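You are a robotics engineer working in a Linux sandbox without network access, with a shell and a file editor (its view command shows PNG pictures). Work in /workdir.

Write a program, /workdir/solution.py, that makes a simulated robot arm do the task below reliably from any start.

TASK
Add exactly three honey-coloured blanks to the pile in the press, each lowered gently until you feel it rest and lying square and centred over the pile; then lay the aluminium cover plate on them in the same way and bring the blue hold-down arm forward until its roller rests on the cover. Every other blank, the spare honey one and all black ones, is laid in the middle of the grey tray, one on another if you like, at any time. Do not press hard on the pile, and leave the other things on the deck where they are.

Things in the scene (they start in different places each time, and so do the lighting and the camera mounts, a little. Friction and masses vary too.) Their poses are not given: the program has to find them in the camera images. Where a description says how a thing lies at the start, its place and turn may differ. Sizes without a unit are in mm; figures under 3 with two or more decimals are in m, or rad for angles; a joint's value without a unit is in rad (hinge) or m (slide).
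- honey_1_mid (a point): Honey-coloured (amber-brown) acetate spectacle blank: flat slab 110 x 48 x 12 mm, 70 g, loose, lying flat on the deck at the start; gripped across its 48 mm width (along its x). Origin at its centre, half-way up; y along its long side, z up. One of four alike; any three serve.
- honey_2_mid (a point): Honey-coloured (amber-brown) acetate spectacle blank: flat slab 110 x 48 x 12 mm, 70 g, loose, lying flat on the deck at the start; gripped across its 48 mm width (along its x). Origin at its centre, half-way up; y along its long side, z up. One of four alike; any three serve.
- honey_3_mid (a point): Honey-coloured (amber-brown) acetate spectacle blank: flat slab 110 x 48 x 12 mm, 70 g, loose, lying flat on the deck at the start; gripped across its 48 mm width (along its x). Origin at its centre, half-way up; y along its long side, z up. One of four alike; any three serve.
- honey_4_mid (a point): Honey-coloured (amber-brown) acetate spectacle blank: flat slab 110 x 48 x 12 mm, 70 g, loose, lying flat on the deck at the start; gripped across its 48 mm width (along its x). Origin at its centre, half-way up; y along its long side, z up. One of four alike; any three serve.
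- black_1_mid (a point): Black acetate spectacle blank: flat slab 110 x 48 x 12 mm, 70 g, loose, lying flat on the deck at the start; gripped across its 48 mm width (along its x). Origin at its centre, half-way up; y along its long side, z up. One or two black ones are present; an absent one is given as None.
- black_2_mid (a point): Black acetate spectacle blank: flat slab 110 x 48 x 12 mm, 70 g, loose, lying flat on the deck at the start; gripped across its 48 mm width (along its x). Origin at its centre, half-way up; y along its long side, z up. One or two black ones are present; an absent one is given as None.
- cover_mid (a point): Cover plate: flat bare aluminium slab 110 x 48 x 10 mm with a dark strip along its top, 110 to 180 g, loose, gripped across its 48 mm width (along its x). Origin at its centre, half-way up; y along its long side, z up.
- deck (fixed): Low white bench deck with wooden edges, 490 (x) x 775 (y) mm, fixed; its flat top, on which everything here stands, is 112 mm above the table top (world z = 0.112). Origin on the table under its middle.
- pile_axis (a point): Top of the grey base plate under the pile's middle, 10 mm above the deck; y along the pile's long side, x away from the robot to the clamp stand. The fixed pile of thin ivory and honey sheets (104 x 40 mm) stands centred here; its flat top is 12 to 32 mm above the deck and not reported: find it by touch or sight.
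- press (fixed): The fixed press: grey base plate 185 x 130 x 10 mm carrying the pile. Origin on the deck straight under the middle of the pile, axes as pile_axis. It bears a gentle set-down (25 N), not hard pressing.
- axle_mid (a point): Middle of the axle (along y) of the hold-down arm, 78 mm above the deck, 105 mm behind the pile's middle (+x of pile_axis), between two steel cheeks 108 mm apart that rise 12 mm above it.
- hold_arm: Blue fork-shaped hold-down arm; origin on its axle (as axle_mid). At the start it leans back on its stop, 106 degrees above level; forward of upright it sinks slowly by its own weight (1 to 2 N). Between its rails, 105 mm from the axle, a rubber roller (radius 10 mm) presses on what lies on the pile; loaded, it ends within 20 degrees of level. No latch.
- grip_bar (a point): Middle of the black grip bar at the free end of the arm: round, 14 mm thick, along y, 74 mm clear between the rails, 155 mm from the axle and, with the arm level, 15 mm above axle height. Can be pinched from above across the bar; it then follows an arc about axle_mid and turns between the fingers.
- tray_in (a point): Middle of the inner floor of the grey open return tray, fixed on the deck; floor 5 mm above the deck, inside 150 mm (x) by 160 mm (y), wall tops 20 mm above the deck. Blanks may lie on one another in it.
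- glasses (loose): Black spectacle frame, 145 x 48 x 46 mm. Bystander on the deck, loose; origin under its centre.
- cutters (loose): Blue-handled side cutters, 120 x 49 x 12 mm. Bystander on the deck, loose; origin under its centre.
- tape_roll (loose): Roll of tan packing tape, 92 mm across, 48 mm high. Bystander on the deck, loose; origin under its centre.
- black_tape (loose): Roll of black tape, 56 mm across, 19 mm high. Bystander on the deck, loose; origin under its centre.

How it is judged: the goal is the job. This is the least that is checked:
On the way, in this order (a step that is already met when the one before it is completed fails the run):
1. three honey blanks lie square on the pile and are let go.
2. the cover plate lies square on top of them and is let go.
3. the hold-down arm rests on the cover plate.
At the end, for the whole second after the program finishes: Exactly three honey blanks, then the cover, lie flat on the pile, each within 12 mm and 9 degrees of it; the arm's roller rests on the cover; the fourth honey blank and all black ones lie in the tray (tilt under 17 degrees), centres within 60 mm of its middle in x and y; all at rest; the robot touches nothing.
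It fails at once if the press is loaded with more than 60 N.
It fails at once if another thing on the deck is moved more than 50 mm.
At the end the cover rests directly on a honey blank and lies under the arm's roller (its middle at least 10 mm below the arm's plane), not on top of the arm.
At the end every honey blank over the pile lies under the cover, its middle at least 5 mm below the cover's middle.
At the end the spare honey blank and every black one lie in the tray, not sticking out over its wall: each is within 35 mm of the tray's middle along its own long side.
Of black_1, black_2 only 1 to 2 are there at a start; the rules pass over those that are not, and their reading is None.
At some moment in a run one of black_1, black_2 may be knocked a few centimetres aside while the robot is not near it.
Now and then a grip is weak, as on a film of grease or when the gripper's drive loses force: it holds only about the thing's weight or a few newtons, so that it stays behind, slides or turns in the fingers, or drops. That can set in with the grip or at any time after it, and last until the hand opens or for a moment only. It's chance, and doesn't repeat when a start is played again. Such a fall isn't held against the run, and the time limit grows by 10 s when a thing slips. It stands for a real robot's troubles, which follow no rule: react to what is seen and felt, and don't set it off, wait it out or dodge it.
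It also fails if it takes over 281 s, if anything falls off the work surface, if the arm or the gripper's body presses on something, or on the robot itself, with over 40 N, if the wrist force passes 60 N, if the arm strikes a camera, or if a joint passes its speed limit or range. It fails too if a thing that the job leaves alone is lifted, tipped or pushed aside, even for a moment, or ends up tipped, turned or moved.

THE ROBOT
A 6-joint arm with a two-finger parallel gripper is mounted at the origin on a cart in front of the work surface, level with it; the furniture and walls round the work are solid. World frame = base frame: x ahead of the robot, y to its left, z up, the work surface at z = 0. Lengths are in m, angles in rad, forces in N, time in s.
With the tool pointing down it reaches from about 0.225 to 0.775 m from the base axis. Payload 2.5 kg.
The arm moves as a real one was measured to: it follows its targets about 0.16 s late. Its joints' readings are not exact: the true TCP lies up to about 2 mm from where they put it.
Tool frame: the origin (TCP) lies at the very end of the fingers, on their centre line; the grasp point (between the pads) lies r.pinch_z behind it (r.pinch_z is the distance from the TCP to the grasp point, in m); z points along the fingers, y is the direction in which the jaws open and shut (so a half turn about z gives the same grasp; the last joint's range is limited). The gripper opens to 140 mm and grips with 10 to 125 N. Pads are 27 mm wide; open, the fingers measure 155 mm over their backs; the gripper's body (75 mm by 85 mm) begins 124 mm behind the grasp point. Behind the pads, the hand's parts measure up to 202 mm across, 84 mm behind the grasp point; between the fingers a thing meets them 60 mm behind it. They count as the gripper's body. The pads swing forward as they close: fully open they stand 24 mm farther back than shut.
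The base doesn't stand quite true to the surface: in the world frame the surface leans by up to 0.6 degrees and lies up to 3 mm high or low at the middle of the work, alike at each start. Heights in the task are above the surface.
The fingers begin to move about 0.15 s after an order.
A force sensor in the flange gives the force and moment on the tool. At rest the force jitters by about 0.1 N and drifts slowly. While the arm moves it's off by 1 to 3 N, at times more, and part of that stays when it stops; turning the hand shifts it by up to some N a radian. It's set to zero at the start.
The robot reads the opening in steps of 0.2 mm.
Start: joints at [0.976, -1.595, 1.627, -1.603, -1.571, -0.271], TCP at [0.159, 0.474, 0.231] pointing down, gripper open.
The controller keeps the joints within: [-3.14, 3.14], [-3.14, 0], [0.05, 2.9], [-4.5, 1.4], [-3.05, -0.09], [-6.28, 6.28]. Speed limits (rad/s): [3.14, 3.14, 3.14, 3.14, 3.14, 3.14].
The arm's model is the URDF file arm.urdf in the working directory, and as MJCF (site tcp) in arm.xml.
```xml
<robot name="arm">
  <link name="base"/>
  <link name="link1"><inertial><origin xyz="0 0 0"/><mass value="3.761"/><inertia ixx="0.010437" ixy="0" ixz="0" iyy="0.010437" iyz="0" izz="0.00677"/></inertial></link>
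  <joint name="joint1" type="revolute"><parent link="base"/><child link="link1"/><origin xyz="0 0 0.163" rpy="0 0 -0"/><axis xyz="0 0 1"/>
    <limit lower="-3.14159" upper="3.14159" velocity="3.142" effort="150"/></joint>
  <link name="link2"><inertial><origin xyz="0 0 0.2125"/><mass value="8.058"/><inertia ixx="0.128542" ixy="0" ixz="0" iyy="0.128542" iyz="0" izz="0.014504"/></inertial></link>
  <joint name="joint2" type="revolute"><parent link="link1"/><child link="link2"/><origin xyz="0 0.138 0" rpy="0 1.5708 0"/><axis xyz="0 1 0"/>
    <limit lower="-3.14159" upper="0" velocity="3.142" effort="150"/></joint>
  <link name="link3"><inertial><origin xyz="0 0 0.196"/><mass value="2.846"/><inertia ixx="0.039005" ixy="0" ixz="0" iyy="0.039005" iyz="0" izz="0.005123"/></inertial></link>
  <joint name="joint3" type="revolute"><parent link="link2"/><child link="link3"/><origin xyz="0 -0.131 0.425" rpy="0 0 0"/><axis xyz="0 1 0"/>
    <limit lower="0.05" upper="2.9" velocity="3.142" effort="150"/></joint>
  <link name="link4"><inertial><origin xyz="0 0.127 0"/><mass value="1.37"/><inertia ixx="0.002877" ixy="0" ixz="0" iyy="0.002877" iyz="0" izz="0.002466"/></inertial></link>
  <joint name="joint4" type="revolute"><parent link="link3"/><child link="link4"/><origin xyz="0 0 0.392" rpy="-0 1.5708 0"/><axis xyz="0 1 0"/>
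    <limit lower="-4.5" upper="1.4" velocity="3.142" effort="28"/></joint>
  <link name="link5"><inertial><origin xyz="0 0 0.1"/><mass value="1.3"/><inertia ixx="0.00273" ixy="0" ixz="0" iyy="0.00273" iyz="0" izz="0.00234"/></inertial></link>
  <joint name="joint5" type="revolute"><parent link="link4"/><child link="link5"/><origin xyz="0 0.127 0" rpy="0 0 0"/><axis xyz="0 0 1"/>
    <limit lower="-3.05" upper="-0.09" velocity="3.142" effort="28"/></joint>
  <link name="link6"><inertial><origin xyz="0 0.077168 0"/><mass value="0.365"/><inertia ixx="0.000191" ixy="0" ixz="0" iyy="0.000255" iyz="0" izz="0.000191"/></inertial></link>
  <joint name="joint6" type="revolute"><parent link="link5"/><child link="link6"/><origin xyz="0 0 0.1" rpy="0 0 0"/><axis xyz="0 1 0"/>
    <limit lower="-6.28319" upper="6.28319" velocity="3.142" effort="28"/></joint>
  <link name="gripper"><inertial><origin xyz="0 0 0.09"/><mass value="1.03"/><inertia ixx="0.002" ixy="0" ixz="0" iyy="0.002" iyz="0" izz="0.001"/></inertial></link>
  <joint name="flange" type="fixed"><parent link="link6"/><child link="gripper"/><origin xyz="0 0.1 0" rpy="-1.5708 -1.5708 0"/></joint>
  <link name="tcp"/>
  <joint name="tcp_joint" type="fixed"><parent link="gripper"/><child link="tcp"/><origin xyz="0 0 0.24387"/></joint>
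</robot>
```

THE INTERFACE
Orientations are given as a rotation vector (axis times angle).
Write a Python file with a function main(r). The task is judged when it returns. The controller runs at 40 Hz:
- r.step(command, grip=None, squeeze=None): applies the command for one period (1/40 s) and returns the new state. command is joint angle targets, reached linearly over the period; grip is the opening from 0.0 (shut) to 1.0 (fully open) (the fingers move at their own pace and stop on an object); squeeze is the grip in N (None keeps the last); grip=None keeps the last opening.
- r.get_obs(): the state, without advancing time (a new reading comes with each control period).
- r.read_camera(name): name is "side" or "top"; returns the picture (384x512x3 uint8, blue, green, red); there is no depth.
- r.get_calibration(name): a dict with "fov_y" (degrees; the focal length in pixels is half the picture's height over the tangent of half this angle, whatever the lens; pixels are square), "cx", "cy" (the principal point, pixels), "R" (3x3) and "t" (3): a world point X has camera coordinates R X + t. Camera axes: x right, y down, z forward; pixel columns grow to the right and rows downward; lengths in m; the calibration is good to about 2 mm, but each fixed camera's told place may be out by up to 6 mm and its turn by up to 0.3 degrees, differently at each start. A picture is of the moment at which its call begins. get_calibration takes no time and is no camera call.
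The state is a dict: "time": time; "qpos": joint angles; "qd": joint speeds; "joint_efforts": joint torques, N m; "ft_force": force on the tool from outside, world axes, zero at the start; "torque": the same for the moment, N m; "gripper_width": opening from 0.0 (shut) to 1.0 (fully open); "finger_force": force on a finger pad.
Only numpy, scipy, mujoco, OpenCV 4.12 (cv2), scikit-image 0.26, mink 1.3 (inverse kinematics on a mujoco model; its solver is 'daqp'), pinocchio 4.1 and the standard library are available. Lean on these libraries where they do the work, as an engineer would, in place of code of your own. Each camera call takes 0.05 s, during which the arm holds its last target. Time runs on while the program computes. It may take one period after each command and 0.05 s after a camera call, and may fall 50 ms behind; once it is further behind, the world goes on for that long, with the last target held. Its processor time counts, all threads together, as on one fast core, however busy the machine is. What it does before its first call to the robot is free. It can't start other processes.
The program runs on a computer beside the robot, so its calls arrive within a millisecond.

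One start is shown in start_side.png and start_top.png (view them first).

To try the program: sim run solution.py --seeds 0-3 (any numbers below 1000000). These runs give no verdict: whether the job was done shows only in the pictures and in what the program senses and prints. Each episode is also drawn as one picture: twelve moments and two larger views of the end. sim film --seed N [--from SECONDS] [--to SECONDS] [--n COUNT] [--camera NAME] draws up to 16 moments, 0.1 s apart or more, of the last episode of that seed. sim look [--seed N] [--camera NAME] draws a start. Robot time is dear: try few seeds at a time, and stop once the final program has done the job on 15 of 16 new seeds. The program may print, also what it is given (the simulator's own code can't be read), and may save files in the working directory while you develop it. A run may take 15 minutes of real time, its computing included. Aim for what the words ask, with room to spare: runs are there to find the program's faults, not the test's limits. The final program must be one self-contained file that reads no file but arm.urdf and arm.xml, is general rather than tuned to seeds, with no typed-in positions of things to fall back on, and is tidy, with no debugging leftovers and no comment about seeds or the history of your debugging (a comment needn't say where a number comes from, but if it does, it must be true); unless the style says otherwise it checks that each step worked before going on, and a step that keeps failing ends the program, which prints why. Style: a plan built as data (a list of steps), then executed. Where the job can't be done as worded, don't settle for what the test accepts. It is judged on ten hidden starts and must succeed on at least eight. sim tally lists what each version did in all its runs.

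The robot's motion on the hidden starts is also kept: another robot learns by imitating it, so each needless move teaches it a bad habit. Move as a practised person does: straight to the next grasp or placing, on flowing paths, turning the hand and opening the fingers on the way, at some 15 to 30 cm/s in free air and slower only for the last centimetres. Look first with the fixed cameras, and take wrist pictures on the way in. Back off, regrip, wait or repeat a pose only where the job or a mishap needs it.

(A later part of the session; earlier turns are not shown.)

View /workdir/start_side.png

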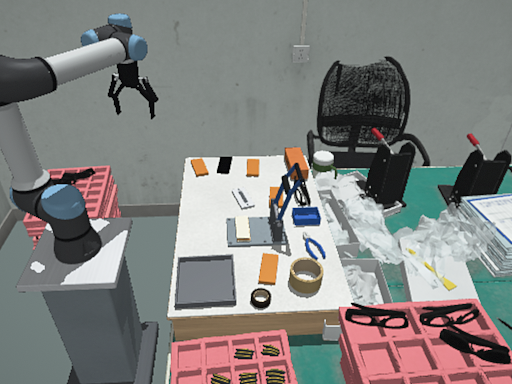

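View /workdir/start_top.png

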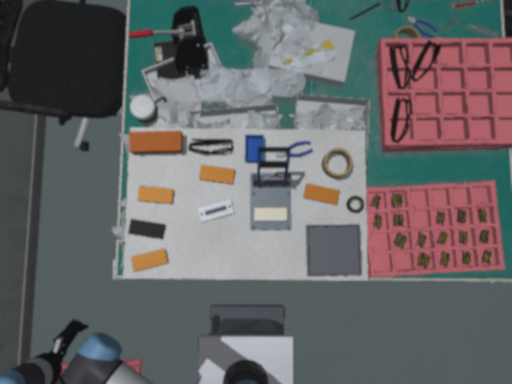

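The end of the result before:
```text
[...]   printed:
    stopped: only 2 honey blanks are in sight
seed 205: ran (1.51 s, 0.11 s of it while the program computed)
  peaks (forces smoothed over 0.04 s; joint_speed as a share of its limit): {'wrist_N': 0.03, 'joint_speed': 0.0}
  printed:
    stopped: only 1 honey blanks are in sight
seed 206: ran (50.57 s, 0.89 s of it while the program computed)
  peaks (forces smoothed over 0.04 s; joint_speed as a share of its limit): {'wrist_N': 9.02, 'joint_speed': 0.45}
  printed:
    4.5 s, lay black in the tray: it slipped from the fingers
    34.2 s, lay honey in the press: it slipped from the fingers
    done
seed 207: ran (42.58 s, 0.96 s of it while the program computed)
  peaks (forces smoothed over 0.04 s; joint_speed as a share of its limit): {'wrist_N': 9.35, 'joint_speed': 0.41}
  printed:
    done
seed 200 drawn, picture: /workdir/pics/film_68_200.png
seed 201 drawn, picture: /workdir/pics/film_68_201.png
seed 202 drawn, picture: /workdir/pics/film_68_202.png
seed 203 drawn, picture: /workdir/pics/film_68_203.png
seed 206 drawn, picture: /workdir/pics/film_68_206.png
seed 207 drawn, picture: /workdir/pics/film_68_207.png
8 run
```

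```bash
cd /workdir && ls && cat cap.py off2.py && sim look --seed 204 --camera top; sim look --seed 205 --camera top
```

```bash
cd /workdir && sed -n 1,700p solution.py
```

```text
arm.urdf
arm.xml
cap.py
capfit.py
crops.py
data
dev.py
i1.py
i2.py
inj.py
inj2.py
lg.py
off.py
off2.py
off3.py
off4.py
pics
probe.py
solution.py
start_side.png
start_top.png
tail.py
ut.py
import pickle, time
def main(r):
    d={}
    for c in ('top','side'):
        d[c]=[r.read_camera(c)]; d[c+'_cal']=r.get_calibration(c)
    pickle.dump(d,open('data/sn%d.pkl'%time.time_ns(),'wb'))
import glob,time
from ut import *
import solution as S
class R:
    def __init__(s,d): s.d=d
    def get_calibration(s,n): return s.d[n+'_cal']
    def read_camera(s,n): return s.d[n][0]
orig=S.Camera.candidates; sc={}
def srch(self,im,f,*a,**k):
    if f.__name__ in('honey_score','black_score') and f.__name__ not in sc: sc[f.__name__]=[round(float(m),2) for p,m in orig(self,im,f,*a,**{**k,'count':k['count']+1})]
    return orig(self,im,f,*a,**k)
for f in sorted(glob.glob('data/s*.pkl')):
    d=pickle.load(open(f,'rb')); sc.clear(); t=time.process_time(); S.Camera.candidates=orig
    w=S.Scene(R(d)); t=time.process_time()-t; S.Camera.candidates=srch; S.Scene(R(d)); S.Camera.candidates=orig
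    ok=[w.locate(s,w.top,d['top'][0].astype(np.float32),w.stand_mask(w.top),.15,90) for s in w.slabs]
    print(f[-10:-4],'%.2fs'%t,sc['honey_score'][3:],sc['black_score'],w.slabs[-1].pose.round(3),'relocate %.1f'%max(1e3*np.linalg.norm(p[:2]-s.pose[:2]) if p is not None else 999 for p,s in zip(ok,w.slabs)))
picture: /workdir/pics/look_6.png
picture: /workdir/pics/look_7.png
```

```text
"""Load the press with three honey blanks and the cover, close it, and clear the rest to the tray.

The scene is measured in the top camera's picture, and all poses (x, y, yaw) are kept as that
camera sees them; the cap on the robot's wrist ties this frame to the arm. A thing's yaw is the
direction of its x axis, along which it is gripped. Heights are measured from the deck.
"""
from contextlib import suppress
from dataclasses import dataclass
from functools import partial
from itertools import combinations

import cv2
import mink
import mujoco
import numpy as np
from scipy.ndimage import gaussian_filter, gaussian_filter1d, map_coordinates
from scipy.optimize import linprog

cv2.setNumThreads(1)

# The things.
DECK_Z, DECK = 0.112, np.array([0.490, 0.775])
SLAB = np.array([0.048, 0.110])
THICKNESS = {"honey": 0.012, "black": 0.012, "cover": 0.010}
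STRIP, DOT_Y = np.array([0.013, 0.068]), 0.046  # the dark marks on the cover
PILE, PILE_LOWEST, PILE_HIGHEST = np.array([0.040, 0.104]), 0.012, 0.032
PLATE, PLATE_X, PLATE_TOP = np.array([0.185, 0.130]), 0.045, 0.010
STAND, STAND_X, STAND_TOP = np.array([0.036, 0.124]), 0.105, 0.090
TRAY_IN, TRAY_OUT = np.array([0.150, 0.160]), np.array([0.156, 0.166])
TRAY_FLOOR, TRAY_WALL = 0.005, 0.020
CLUTTER_TOP = 0.050
AXLE = np.array([0.105, 0.078])  # behind the pile's middle, above the deck
BAR, BAR_WIDTH, RAIL_Y = np.array([0.155, 0.015]), 0.014, 0.041  # along and above the arm
ROLLER_AT, ROLLER_DROP = 0.105, 0.018  # from the axle; from the arm's plane to its underside
LEAN = np.radians(106)

# The robot.
DT, STROKE = 0.025, 0.140
SURFACE = np.array([0.1148, -0.0035, 0.0034])  # the deck's z = a + b x + c y, measured by touch
SWING = ([0.0, 0.048, 0.070, 0.087, 0.110, 0.140], [0.0, 0.0015, 0.0042, 0.0072, 0.013, 0.024])
CAP_HEIGHT = 0.394  # of the wrist's blue cap above the TCP
SPEED, ACCEL, TURN_RATE, CREEP = 0.28, 0.7, 1.3, 0.009
TIP_GAP = 0.003  # the fingertips stay this far above the underside of a gripped slab
SQUEEZE, LIGHT_SQUEEZE = 25.0, 10.0
SAG = 0.012  # how much lower a slab may hang after a weak grip
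TOUCH, BUMP = 2.0, 12.0
# The hand passes the press's stand in front of this x or outside this |y|.
KEEP_OUT, KEEP_OUT_TURNED = (0.020, 0.135), (0.005, 0.175)

# The checks.
TRIES = 8
HONEY_MATCH, BLACK_MATCH, COVER_MATCH = 0.62, 0.33, 0.95  # the least scores that count
STRAY_PIXELS = 12  # more honey colour than this outside the stack means that a blank is askew


class Mishap(Exception):
    """A step went wrong in a way that another try may put right."""


class Displaced(Mishap):
    """A slab is not where it was."""


class Failure(Exception):
    """The job cannot go on."""


# ---------------------------------------------------------------------------------- geometry

def rotation(yaw):
    c, s = np.cos(yaw), np.sin(yaw)
    return np.array([[c, -s], [s, c]])


def to_world(pose, points):
    return np.asarray(points) @ rotation(pose[2]).T + pose[:2]


def to_local(pose, points):
    return (np.asarray(points) - pose[:2]) @ rotation(pose[2])


def moved(pose, x=0.0, y=0.0):
    return np.r_[to_world(pose, [x, y]), pose[2]]


def fold(angle):
    """The same angle up to half turns, within a quarter turn of zero."""
    return (angle + np.pi / 2) % np.pi - np.pi / 2


def grid(size, nx, ny):
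    x, y = np.meshgrid(np.linspace(-0.5, 0.5, nx), np.linspace(-0.5, 0.5, ny))
    return np.c_[x.ravel(), y.ravel()] * size


def at_height(points, height):
    return np.c_[points, np.broadcast_to(DECK_Z + height, len(points))]


def box_corners(pose, size, bottom, top):
    outline = to_world(pose, grid(size, 2, 2))
    return np.vstack([at_height(outline, bottom), at_height(outline, top)])


def covers(pose, size, points):
    return np.all(np.abs(to_local(pose, points)) <= np.asarray(size) / 2, axis=-1)


def on_arm(angle, along, above=0.0):
    """Where a point of the hold-down arm is: x in the press's frame, and height."""
    c, s = np.cos(angle), np.sin(angle)
    return AXLE[0] - along * c + above * s, AXLE[1] + along * s + above * c


def smoothstep(u):
    u = np.clip(u, 0.0, 1.0)
    return u * u * (3 - 2 * u)


# ------------------------------------------------------------------------------------ vision

class Camera:
    """A fixed camera: projection, and the fitting of rectangles to its pictures."""

    def __init__(self, r, name):
        self.r, self.name = r, name
        cal = r.get_calibration(name)
        self.focal = 192 / np.tan(np.radians(cal["fov_y"]) / 2)
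        self.K = np.array([[self.focal, 0, cal["cx"]], [0, self.focal, cal["cy"]], [0, 0, 1]])
        self.R = np.array(cal["R"])
        self.centre = -self.R.T @ np.array(cal["t"])
        self.tray_level = None  # the tray's brightness, against which black is judged
        self.deck_warmth = None  # the tint of the light, against which honey is judged
        self.clutter = {}

    def picture(self):
        return self.r.read_camera(self.name).astype(np.float32)

    def project(self, points):
        p = (points - self.centre) @ (self.K @ self.R).T
        return p[..., :2] / p[..., 2:]

    def sample(self, image, points):
        p = self.project(points)
        return map_coordinates(image, [p[..., 1], p[..., 0]], order=1, mode="nearest")

    def outline(self, mask, corners, margin=0):
        """Paint the convex outline of some points into a mask."""
        hull = cv2.convexHull(np.round(self.project(corners) * 8).astype(np.int32))
        cv2.fillConvexPoly(mask, hull, 1, shift=3)
        if margin:
            cv2.polylines(mask, [hull], True, 1, 2 * margin, shift=3)
        return mask

    def plan_view(self, image, pose, z, cells, cell):
        """The level plane z, resampled about a pose: rows along its x, columns along its y."""
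        ax, ay = np.c_[rotation(pose[2]).T * cell, [0, 0]]
        origin = np.r_[pose[:2], z] - cells * (ax + ay) - self.centre
        warp = self.K @ self.R @ np.c_[ay, ax, origin]
        return cv2.warpPerspective(image, warp, (2 * cells + 1,) * 2,
                                   flags=cv2.INTER_LINEAR | cv2.WARP_INVERSE_MAP)

    def search(self, *args, **kwargs):
        """The best of the candidates, and its score."""
        return self.candidates(*args, **kwargs)[0]

    def candidates(self, image, score, near, radius, height, yaws, extent=0.075, cell=0.002, count=1):
        """The best few separate poses within radius of near, each with its score.

        score(mean) rates all places at once; mean(size, x, y) is the image's mean over a
        rectangle at that offset from each place.
        """
        n, pad = int(radius / cell), int(extent / cell) + 2
        offsets = np.arange(-n, n + 1) * cell
        distance = np.hypot(offsets[:, None], offsets)
        cost = np.where(distance > radius, np.inf, 0.02 * distance / radius)
        peaks, apart = [], int(0.045 / cell)
        for yaw in yaws:
            pose = np.r_[near[:2], yaw]
            table = cv2.integral(self.plan_view(image, pose, DECK_Z + height, n + pad, cell))

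            def mean(size, x=0.0, y=0.0):
                h, w = (2 * round((s / cell - 1) / 2) + 1 for s in size)
                i, j = pad + round(x / cell) - h // 2, pad + round(y / cell) - w // 2
                corner = lambda a, b: table[a:a + 2 * n + 1, b:b + 2 * n + 1]
                return (corner(i + h, j + w) - corner(i, j + w)
                        - corner(i + h, j) + corner(i, j)) / (h * w)

            rating = score(mean) - cost
            for _ in range(count):
                i, j = np.unravel_index(np.argmax(rating), rating.shape)
                peaks.append((moved(pose, offsets[i], offsets[j]), rating[i, j]))
                rating[max(i - apart, 0):i + apart, max(j - apart, 0):j + apart] = -np.inf
        best = []
        for pose, match in sorted(peaks, key=lambda peak: -peak[1]):
            if len(best) < count and all(np.linalg.norm(pose[:2] - p[:2]) > 0.045 for p, _ in best):
                best.append((pose, match))
        return best

    def search_cover(self, picture, image, near, radius, height):
        """The pose at which the cover's marks best match the picture, or None."""
        x, y = np.meshgrid(np.arange(-20, 21) * 0.001, np.arange(-52, 53) * 0.001)
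        marks = (abs(x) <= STRIP[0] / 2) & (abs(y) <= STRIP[1] / 2) | (np.hypot(x, abs(y) - DOT_Y) < 0.0036)
        pattern = np.ravel(np.gradient(-gaussian_filter(marks.astype(float), 2.8)))
        light = np.log(brightness(picture) + 10)
        best, best_pose = COVER_MATCH, None
        for pose, score in self.candidates(image, cover_score, near, radius, height,
                                           turns(90, 6)[1:], count=6):
            pose = self.fit_slab(picture, "cover", pose, height)
            seen = self.sample(light, at_height(to_world(pose, np.c_[x.ravel(), y.ravel()]), height))
            slopes = np.ravel(np.gradient(seen.reshape(x.shape)))
            match = slopes @ pattern / (np.linalg.norm(slopes) * np.linalg.norm(pattern) + 1e-9)
            if match + 0.25 * score > best:
                best, best_pose = match + 0.25 * score, pose
        return best_pose

    def fit_edges(self, image, pose, size, height, hidden=None):
        """Refine a pose on the edges of a rectangle that is brighter than its surroundings."""
        spots, normals = [], []
        for normal in np.array([[1, 0], [-1, 0], [0, 1], [0, -1]]):
            length = size @ np.abs(normal[::-1])
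            for s in np.linspace(-1, 1, max(2, int(length / 0.004))) * (length / 2 - 0.005):
                spots.append(normal * size / 2 + s * normal[::-1])
                normals.append(normal)
        spots, normals = np.array(spots), np.array(normals)
        across = np.arange(-6, 7) * 0.001
        lines = spots[:, None] + normals[:, None] * across[:, None]
        z = np.full(lines.shape[:2] + (1,), DECK_Z + height)
        lever = spots[:, 0] * normals[:, 1] - spots[:, 1] * normals[:, 0]
        jacobian = np.c_[normals, lever / 0.05]
        for _ in range(5):
            points = np.concatenate([to_world(pose, lines), z], axis=2)
            fall = np.maximum(-np.diff(self.sample(image, points)), 0) + 1e-6
            shift = fall ** 2 @ (across[1:] - 0.0005) / np.sum(fall ** 2, axis=1)
            weight = np.minimum(fall.sum(axis=1) / np.percentile(fall.sum(axis=1), 70), 1) ** 2
            if hidden is not None:
                weight *= self.sample(hidden, points).max(axis=1) == 0
            weight /= 1 + (shift / 0.003) ** 2
            weighted = jacobian.T * weight
            dx, dy, turn = np.linalg.solve(weighted @ jacobian + 0.3 * np.eye(3), weighted @ shift)
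            pose = moved(pose, dx, dy) + [0, 0, turn / 0.05]
        return np.r_[pose[:2], fold(pose[2])]

    def colour_mask(self, picture, kind):
        """How surely each pixel has the colour of a honey or a black blank, from 0 to 1."""
        if kind == "black":
            return np.clip((0.9 - brightness(picture) / self.tray_level) / 0.5, 0, 1)
        return np.clip((warmth(picture) - self.deck_warmth - 0.11) / 0.16, 0, 1)

    def fit_slab(self, picture, kind, pose, top, hidden=None):
        if kind == "cover":
            return self.fit_edges(-brightness(picture), pose, STRIP, top, hidden)
        image = picture[..., 2] - picture[..., 0] if kind == "honey" else -brightness(picture)
        return self.fit_edges(image, pose, self.silhouette(pose, top), top - THICKNESS[kind] / 2, hidden)

    def silhouette(self, pose, top):
        """A blank's apparent size at half its height: a slanting view adds its side faces."""
        slant = np.abs(to_local(pose, self.centre[:2])) / (self.centre[2] - DECK_Z - top)
        return SLAB + slant * THICKNESS["honey"]


def brightness(picture):
    return np.maximum(np.maximum(picture[..., 0], picture[..., 1]), picture[..., 2])


def warmth(picture):
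    """Positive for amber, negative for blue, and much the same in sun and shade."""
    blue, red = picture[..., 0], picture[..., 2]
    return (red - blue) / (red + blue + 20)


def grow(mask, pixels):
    return cv2.dilate(mask.astype(np.uint8), np.ones((2 * pixels + 1,) * 2, np.uint8)) > 0


def empty_mask():
    return np.zeros((384, 512), np.uint8)


def turns(limit, step):
    return np.radians(np.arange(-limit, limit + step / 2, step))


def borders(mean, size, offset, width, x=0.0):
    """Means over the four bands that run at an offset outside a rectangle's sides."""
    a, b = size / 2 + offset
    return np.array([mean((width, size[1] * 0.8), x + a), mean((width, size[1] * 0.8), x - a),
                     mean((size[0] * 0.8, width), x, b), mean((size[0] * 0.8, width), x, -b)])


def contrasts(mean, size, offset=0.006, width=0.006, x=0.0):
    """How much brighter a rectangle is inside than outside, at each of its four sides."""
    return borders(mean, size, -offset, width, x) - borders(mean, size, offset, width, x)


def honey_score(mean):
    """On the colour mask: filled, and with nothing of the colour along its sides."""
    outside = borders(mean, SLAB, 0.008, 0.006)
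    return mean(SLAB) - outside[:2].max(axis=0) - outside[2:].min(axis=0)


def black_score(mean):
    """On log brightness: darker all over than its surroundings, even where it shines."""
    inside = np.max([mean((0.010, 0.024), x, y) for x, y in grid(np.array([0.024, 0.072]), 3, 4)], axis=0)
    step = borders(mean, SLAB, 0.006, 0.004) - inside
    return np.minimum(step[:2].min(axis=0), step[2:].mean(axis=0))


def cover_score(mean):
    """On log brightness: a grey strip between two dots, in even, lighter surroundings."""
    def pair(size, x, y):
        return np.array([mean(size, x, y), mean(size, x, -y)])

    thirds = (-0.022, 0.0, 0.022)
    strip = np.array([mean((0.010, 0.018), 0, y) for y in thirds])
    flanks = np.array([[mean((0.010, 0.018), x, y) for y in thirds] for x in (-0.016, 0.016)])
    depth = flanks.min(axis=0) - strip
    tips, dots = pair((0.006, 0.006), 0, 0.028), pair((0.006, 0.006), 0, DOT_Y)
    gaps = pair((0.006, 0.002), 0, 0.040)
    beside = np.minimum(*(pair((0.006, 0.010), x, DOT_Y) for x in (-0.012, 0.012)))
    ends = (np.minimum(gaps - tips, 0.4).min(axis=0) + 2 * np.minimum(beside - dots, 0.15).min(axis=0)
            + 3 * np.minimum(gaps - dots, 0.05).min(axis=0))
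    too_black = np.maximum(depth.max(axis=0) - 0.9, 0)
    return np.minimum(depth, 0.45).mean(axis=0) + ends - 0.5 * flanks.std(axis=(0, 1)) - too_black


def pile_score(mean):
    plate = -contrasts(mean, PLATE, x=PLATE_X)[1:]
    return contrasts(mean, PILE, 0.005).min(axis=0) + plate.mean(axis=0)


def tray_score(mean):
    floor = np.array([mean(TRAY_IN / 3, x, y) for x, y in grid(TRAY_IN * 2 / 3, 3, 3)])
    return 1 - floor.max(axis=0) - contrasts(mean, TRAY_OUT, 0.008, 0.012).mean(axis=0)


# ------------------------------------------------------------------------------------- scene

@dataclass(eq=False)
class Slab:
    kind: str
    pose: np.ndarray
< truncated lines 344-412 >
...    cam = self.top
        taken = (self.fixture_mask(cam) > 0) | (self.deck_mask(0.01) == 0)
        honey, light = cam.colour_mask(picture, "honey") * ~taken, self.plain_image(picture, taken)
        for kind, image, score, least, counts in (("honey", honey, honey_score, HONEY_MATCH, [4]),
                                                  ("black", light, black_score, BLACK_MATCH, [1, 2])):
            found = cam.candidates(image, score, self.deck, 0.43, THICKNESS[kind], turns(90, 7.5)[1:],
                                   cell=0.003, count=max(counts))
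            self.slabs += [Slab(kind, cam.fit_slab(picture, kind, pose, THICKNESS[kind]))
                           for pose, match in found if match > least]
            if len(self.of_kind(kind)) not in counts:
                raise Failure(f"only {len(self.of_kind(kind))} {kind} blanks are in sight")
        pose = cam.search_cover(picture, light, self.deck, 0.42, THICKNESS["cover"])
        if pose is None:
            raise Failure("the cover is not in sight")
        self.slabs.append(Slab("cover", pose))

    def plain_image(self, picture, ignored):
        """Log brightness from above, with coloured things and an ignored part made deck-white."""
        light = brightness(picture)
        coloured = np.abs(warmth(picture) - self.top.deck_warmth) > 0.22
        light[(coloured & (light > 0.4 * self.white)) | ignored] = self.white
        return np.log(light + 10)

    def align_side_camera(self, picture):
        """Shift the side camera so that it sees the honey blanks where the top camera does."""
        cam, hidden = self.side, self.stand_mask(self.side)
        mask, shifts = cam.colour_mask(picture, "honey") * 2 - 1, []
        mask[hidden > 0] = 0
        for slab in self.of_kind("honey"):
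            size = cam.silhouette(slab.pose, slab.top)
            pose, _ = cam.search(mask, lambda mean: mean(size), slab.pose, 0.03, slab.top / 2,
                                 [slab.pose[2]])
            shifts.append(cam.fit_slab(picture, "honey", pose, slab.top, hidden) - slab.pose)
        cam.centre[:2] -= np.median(shifts, axis=0)[:2]

    def see_pile_top(self, picture):
        """A first guess at the pile's height, from where the side camera sees its ivory top."""
        def contrast(height):
            def level(y):
                band = to_world(moved(self.press, 0, y), grid(np.array([0.026, 0.003]), 7, 2))
                return self.side.sample(picture[..., 0], at_height(band, height)).mean()
            return sum(level(end * 0.048) - level(end * 0.056) for end in (-1, 1))

        return max(np.linspace(PILE_LOWEST, PILE_HIGHEST, 21), key=contrast)

    def note_clutter(self, cam, picture):
        """Remember what else has the colour of a blank, and where the bystanders are."""
        slabs = empty_mask()
        for slab in self.slabs:
            cam.outline(slabs, slab.corners(), 2)
        for kind in ("honey", "black"):
            mask = (cam.colour_mask(picture, kind) > 0.5) & (slabs == 0)
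            cam.clutter[kind] = grow(mask, 1).astype(np.uint8)
        if cam is self.top:
            things = (picture.min(axis=2) < 0.5 * self.white) & (slabs == 0)
            things &= self.fixture_mask(cam) == 0
            things &= self.deck_mask(-0.02) > 0
            self.bystanders = things.astype(np.float32)

    def of_kind(self, kind):
        return [s for s in self.slabs if s.kind == kind]

    def arm_points(self, angle, along, above, y):
        x, height = on_arm(angle, along, above)
        return at_height(to_world(self.press, np.c_[x, y]), height)

    def stand_mask(self, cam):
        """The part of a picture taken up by the press's stand and its hold-down arm."""
        stand = box_corners(moved(self.press, STAND_X), STAND, 0, STAND_TOP)
        along, above, y = (a.ravel() for a in np.meshgrid([0, 0.165], [-0.018, 0.022], [-0.048, 0.048]))
        mask = cam.outline(empty_mask(), stand, 1)
        return cam.outline(mask, self.arm_points(self.arm_angle, along, above, y), 1)

    def deck_mask(self, margin):
        return self.top.outline(empty_mask(), box_corners(self.deck, DECK + margin, 0, 0))

    def press_mask(self, cam):
        plate = box_corners(moved(self.press, PLATE_X), PLATE, 0, PLATE_TOP)
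        return cam.outline(self.stand_mask(cam), plate, 1)

    def fixture_mask(self, cam):
        return cam.outline(self.press_mask(cam), box_corners(self.tray, TRAY_OUT, 0, TRAY_WALL), 1)

    def heights(self, points, without=None, bystanders=True):
        """The height of whatever lies at each point."""
        layers = [covers(moved(self.press, PLATE_X), PLATE, points) * PLATE_TOP,
                  covers(self.press, PILE, points) * self.pile_top,
                  np.where(covers(self.tray, TRAY_IN, points), TRAY_FLOOR,
                           covers(self.tray, TRAY_OUT + 0.002, points) * TRAY_WALL)]
        layers += [covers(s.pose, SLAB, points) * s.top for s in self.slabs if s is not without]
        if bystanders:
            seen = self.top.sample(self.bystanders, at_height(points, 0.01))
            layers.append((seen > 0.5) * CLUTTER_TOP)
        return np.max(layers, axis=0)

    def settle(self, slab):
        """Reckon the height and lean at which a slab has come to rest on what is beneath it."""
        spots = grid(SLAB - 0.004, 12, 28)
        ground = self.heights(to_world(slab.pose, spots), slab, bystanders=False)
        plane = np.c_[np.ones(len(spots)), spots]
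        slab.bottom, *slope = linprog([1, 0, 0], A_ub=-plane, b_ub=-ground, bounds=(None, None)).x
        slab.droop = min(np.abs(slope) @ SLAB / 2, slab.bottom)

    def stack(self, goal):
        """The slabs laid at a goal, from the bottom up."""
        slabs = [s for s in self.slabs if s.laid and covers(goal, SLAB, s.pose[:2])]
        return sorted(slabs, key=lambda s: s.top)

    def locate(self, slab, cam, picture, hidden, radius, turn):
        """A slab's pose near its last one, or None if it is not there."""
        yaws = slab.pose[2] + turns(turn, 6)
        pose = None
        if slab.kind != "cover":
            pose = self.search_by_colour(slab, cam, picture, hidden, radius, yaws)
        if pose is None and slab.kind != "honey":
            pose = self.search_by_contrast(slab, cam, picture, radius, yaws)
        return None if pose is None else cam.fit_slab(picture, slab.kind, pose, slab.top, hidden)

    def search_by_contrast(self, slab, cam, picture, radius, yaws):
        if cam is self.top:
            ignored = grow(self.bystanders, 2) | (self.stand_mask(cam) > 0)
            for other in self.of_kind("black"):
                if other is not slab and np.linalg.norm(other.pose[:2] - slab.pose[:2]) > 0.025:
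                    ignored |= cam.outline(empty_mask(), other.corners(), 1) > 0
            image = self.plain_image(picture, ignored)
        else:
            image = np.log(brightness(picture) + 10)
        if slab.kind == "cover" and radius > 0.05:
            return cam.search_cover(picture, image, slab.pose, radius, slab.top)
        # A black blank that shines is only a little darker than the tray.
        faintest = 0.08 if radius < 0.05 or slab.laid else 0.18
        score, least = (cover_score, 0.55) if slab.kind == "cover" else (black_score, faintest)
        pose, match = cam.search(image, score, slab.pose, radius, slab.top, yaws)
        return pose if match > least else None

    def search_by_colour(self, slab, cam, picture, hidden, radius, yaws):
        """A blank's colour counts fully only where nothing else accounts for it."""
        stack, others = empty_mask(), cam.clutter[slab.kind].copy()
        for other in self.slabs:
            if other is slab:
                continue
            if other.laid and other.bottom > slab.bottom + 0.006:
                hidden = cam.outline(hidden.copy(), other.corners(), 1)
            elif other.kind == slab.kind:
                stacked = np.linalg.norm(other.pose[:2] - slab.pose[:2]) < 0.025
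                cam.outline(stack if stacked else others, other.corners())
        votes = cam.colour_mask(picture, slab.kind) * 2 - 1
        votes = np.minimum(votes, np.where(stack, 0.5, np.where(others, 0, 1)).astype(np.float32))
        votes[hidden > 0] = 0
        size = cam.silhouette(slab.pose, slab.top) - 0.005
        pose, score = cam.search(votes, lambda mean: mean(size), slab.pose, radius,
                                 slab.top - THICKNESS[slab.kind] / 2, yaws)
        return pose if score > 0.15 else None

    def sticking_out(self, cam, picture, hidden):
        """The number of honey-coloured pixels about the pile that no slab accounts for."""
        near = cam.outline(empty_mask(), box_corners(self.press, SLAB + 0.07, PLATE_TOP, 0.06))
        known = hidden | cam.clutter["honey"]
        for slab in self.slabs:
            cam.outline(known, slab.corners(), 2 if cam is self.top else 3)
        return np.count_nonzero((cam.colour_mask(picture, "honey") > 0.9) & (near > known))

    def see_arm_angle(self, picture, hidden):
        """The hold-down arm's angle, from its blue rails in the side camera's picture."""
        mask = np.clip(-warmth(picture) / 0.3, 0, 1) * (hidden == 0)
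        along, y = (a.ravel() for a in np.meshgrid(np.linspace(0.03, 0.14, 23), [-RAIL_Y, RAIL_Y]))
        angles = np.radians(np.arange(-30, 110))
        scores = [self.side.sample(mask, self.arm_points(a, along, 0.0, y)).mean() for a in angles]
        scores = gaussian_filter1d(scores, 2.0)
        return angles[np.argmax(scores)] if scores.max() > 0.2 else None


# ------------------------------------------------------------------------------------- robot

def flowing_path(waypoints, end_speed):
    """Poses (x, y, height, yaw), one a period, past waypoints whose corners are rounded.

    The first and last legs keep a straight stretch, during which the hand does not turn.
    """
    yaw0, yaw1 = waypoints[0][3], waypoints[-1][3]
    corners = [np.array(waypoints[0][:3])]
    for point in waypoints[1:]:
        if np.linalg.norm(point[:3] - corners[-1]) > 1e-4:
            corners.append(np.array(point[:3]))
    if len(corners) == 1:
        return np.array(waypoints[-1:])
    corners = np.array(corners)
    legs = np.diff(corners, axis=0)
    lengths = np.linalg.norm(legs, axis=1)
    cut = np.minimum(lengths / 2, 0.06)
    cut[[0, -1]] = np.clip(lengths[[0, -1]] - 0.018, lengths[[0, -1]] / 4, 0.06)
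    cuts = legs * (cut / lengths)[:, None]
    u = np.linspace(0, 1, 30)[:, None]
    curve = np.vstack([corners[:1]] + [corners[i] - (1 - u) ** 2 * cuts[i - 1] + u ** 2 * cuts[i]
                                       for i in range(1, len(legs))] + [corners[-1:]])
    run = np.r_[0, np.cumsum(np.linalg.norm(np.diff(curve, axis=0), axis=1))]
    s = np.linspace(0, run[-1], max(int(run[-1] / 0.001), 5))
    ds = s[1]
    points = np.column_stack([np.interp(s, run, c) for c in curve.T])
    straight = min(0.022, s[-1] / 4)
    yaw = yaw0 + (yaw1 - yaw0) * smoothstep((s - straight) / (s[-1] - 2 * straight))

    tangent = np.gradient(gaussian_filter1d(points, 3, axis=0, mode="nearest"), ds, axis=0)
    tangent /= np.linalg.norm(tangent, axis=1, keepdims=True) + 1e-9
    bend = np.linalg.norm(np.gradient(tangent, ds, axis=0), axis=1)
    limit = np.minimum.reduce([np.full(len(s), SPEED ** 2), 1.5 * ACCEL / (bend + 1e-9),
                               (TURN_RATE / (np.abs(np.gradient(yaw, ds)) + 1e-9)) ** 2])
    limit[0], limit[-1] = 0.0, end_speed ** 2
    up, down = 2 * ACCEL * s, 1.4 * ACCEL * s
    limit = np.minimum.accumulate(limit - up) + up
    limit = np.minimum.accumulate((limit + down)[::-1])[::-1] - down
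    speed = np.sqrt(np.maximum(limit, 0))
    times = np.r_[0, np.cumsum(2 * ds / (speed[1:] + speed[:-1]))]
    ticks = np.linspace(0, times[-1], int(times[-1] / DT) + 2)[1:]
    return np.column_stack([np.interp(ticks, times, c) for c in (*points.T, yaw)])


class Robot:
    """The arm with its hand pointing down, at poses (x, y, height, yaw) in the scene's frame."""

    def __init__(self, r):
        self.r = r
        self.model = mujoco.MjModel.from_xml_path("arm.xml")
        self.data = mujoco.MjData(self.model)
        self.solver = mink.Configuration(self.model)
        self.task = mink.FrameTask("tcp", "site", position_cost=1.0, orientation_cost=1.0)
        self.offset = np.zeros(2)  # the scene's frame less the arm's
        self.obs = r.get_obs()
        self.joints = np.array(self.obs["qpos"])
        self.target = self.pose()
        self.calm = self.force  # the force reading in free air

    def tcp(self, joints):
        self.data.qpos[:] = joints
        mujoco.mj_kinematics(self.model, self.data)
        return self.data.site_xpos[0].copy(), self.data.site_xmat[0].reshape(3, 3).copy()

    def pose(self):
        p, axes = self.tcp(self.obs["qpos"])
        yaw = np.arctan2(axes[1, 1], axes[0, 1])
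        return np.r_[p[:2] + self.offset, p[2] - SURFACE @ [1, *p[:2]], yaw]

    def solve(self, pose, rounds=2):
        xy = pose[:2] - self.offset
        c, s = np.cos(pose[3]), np.sin(pose[3])
        axes = mink.SO3.from_matrix(np.array([[-s, c, 0], [c, s, 0], [0, 0, -1.0]]))
        self.task.set_target(mink.SE3.from_rotation_and_translation(
            axes, np.r_[xy, pose[2] + SURFACE @ [1, *xy]]))
        self.solver.update(self.joints)
        for _ in range(rounds):
            velocity = mink.solve_ik(self.solver, [self.task], 1.0, "daqp", 1e-6, limits=[])
            self.solver.integrate_inplace(velocity, 1.0)
        return self.solver.q.copy()

    def step(self, pose=None, opening=None, squeeze=None):
        if pose is not None:
            self.joints, self.target = self.solve(pose), np.array(pose)
        self.obs = self.r.step(self.joints, None if opening is None else opening / STROKE, squeeze)

    def hold_at(self, height):
        self.step(np.r_[self.target[:2], height, self.target[3]])

    def wait(self, seconds):
        for _ in range(round(seconds / DT)):
            self.step()

    @property
    def width(self):
        return self.obs["gripper_width"] * STROKE

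    @property
    def force(self):
        return np.array(self.obs["ft_force"])

    def follow(self, path, watch=None, opening=None):
        """Follow a path, keeping to time, and set the opening once well clear of the start.

        On a bump, or a Mishap from watch, come to a stop and raise it.
        """
        start, i = self.r.get_obs()["time"], -1
        pressed = np.linalg.norm(self.force - self.calm)
        while i < len(path) - 1:
            due = round((self.r.get_obs()["time"] - start) / DT)
            i = min(max(due, i + 1), i + 3, len(path) - 1)
            self.step(path[i], opening if i > len(path) / 3 else None)
            push = self.force - self.calm
            if np.linalg.norm(push) > max(BUMP, pressed + BUMP / 2):
                here = self.pose()
                back = (here - self.target)[:3]
```

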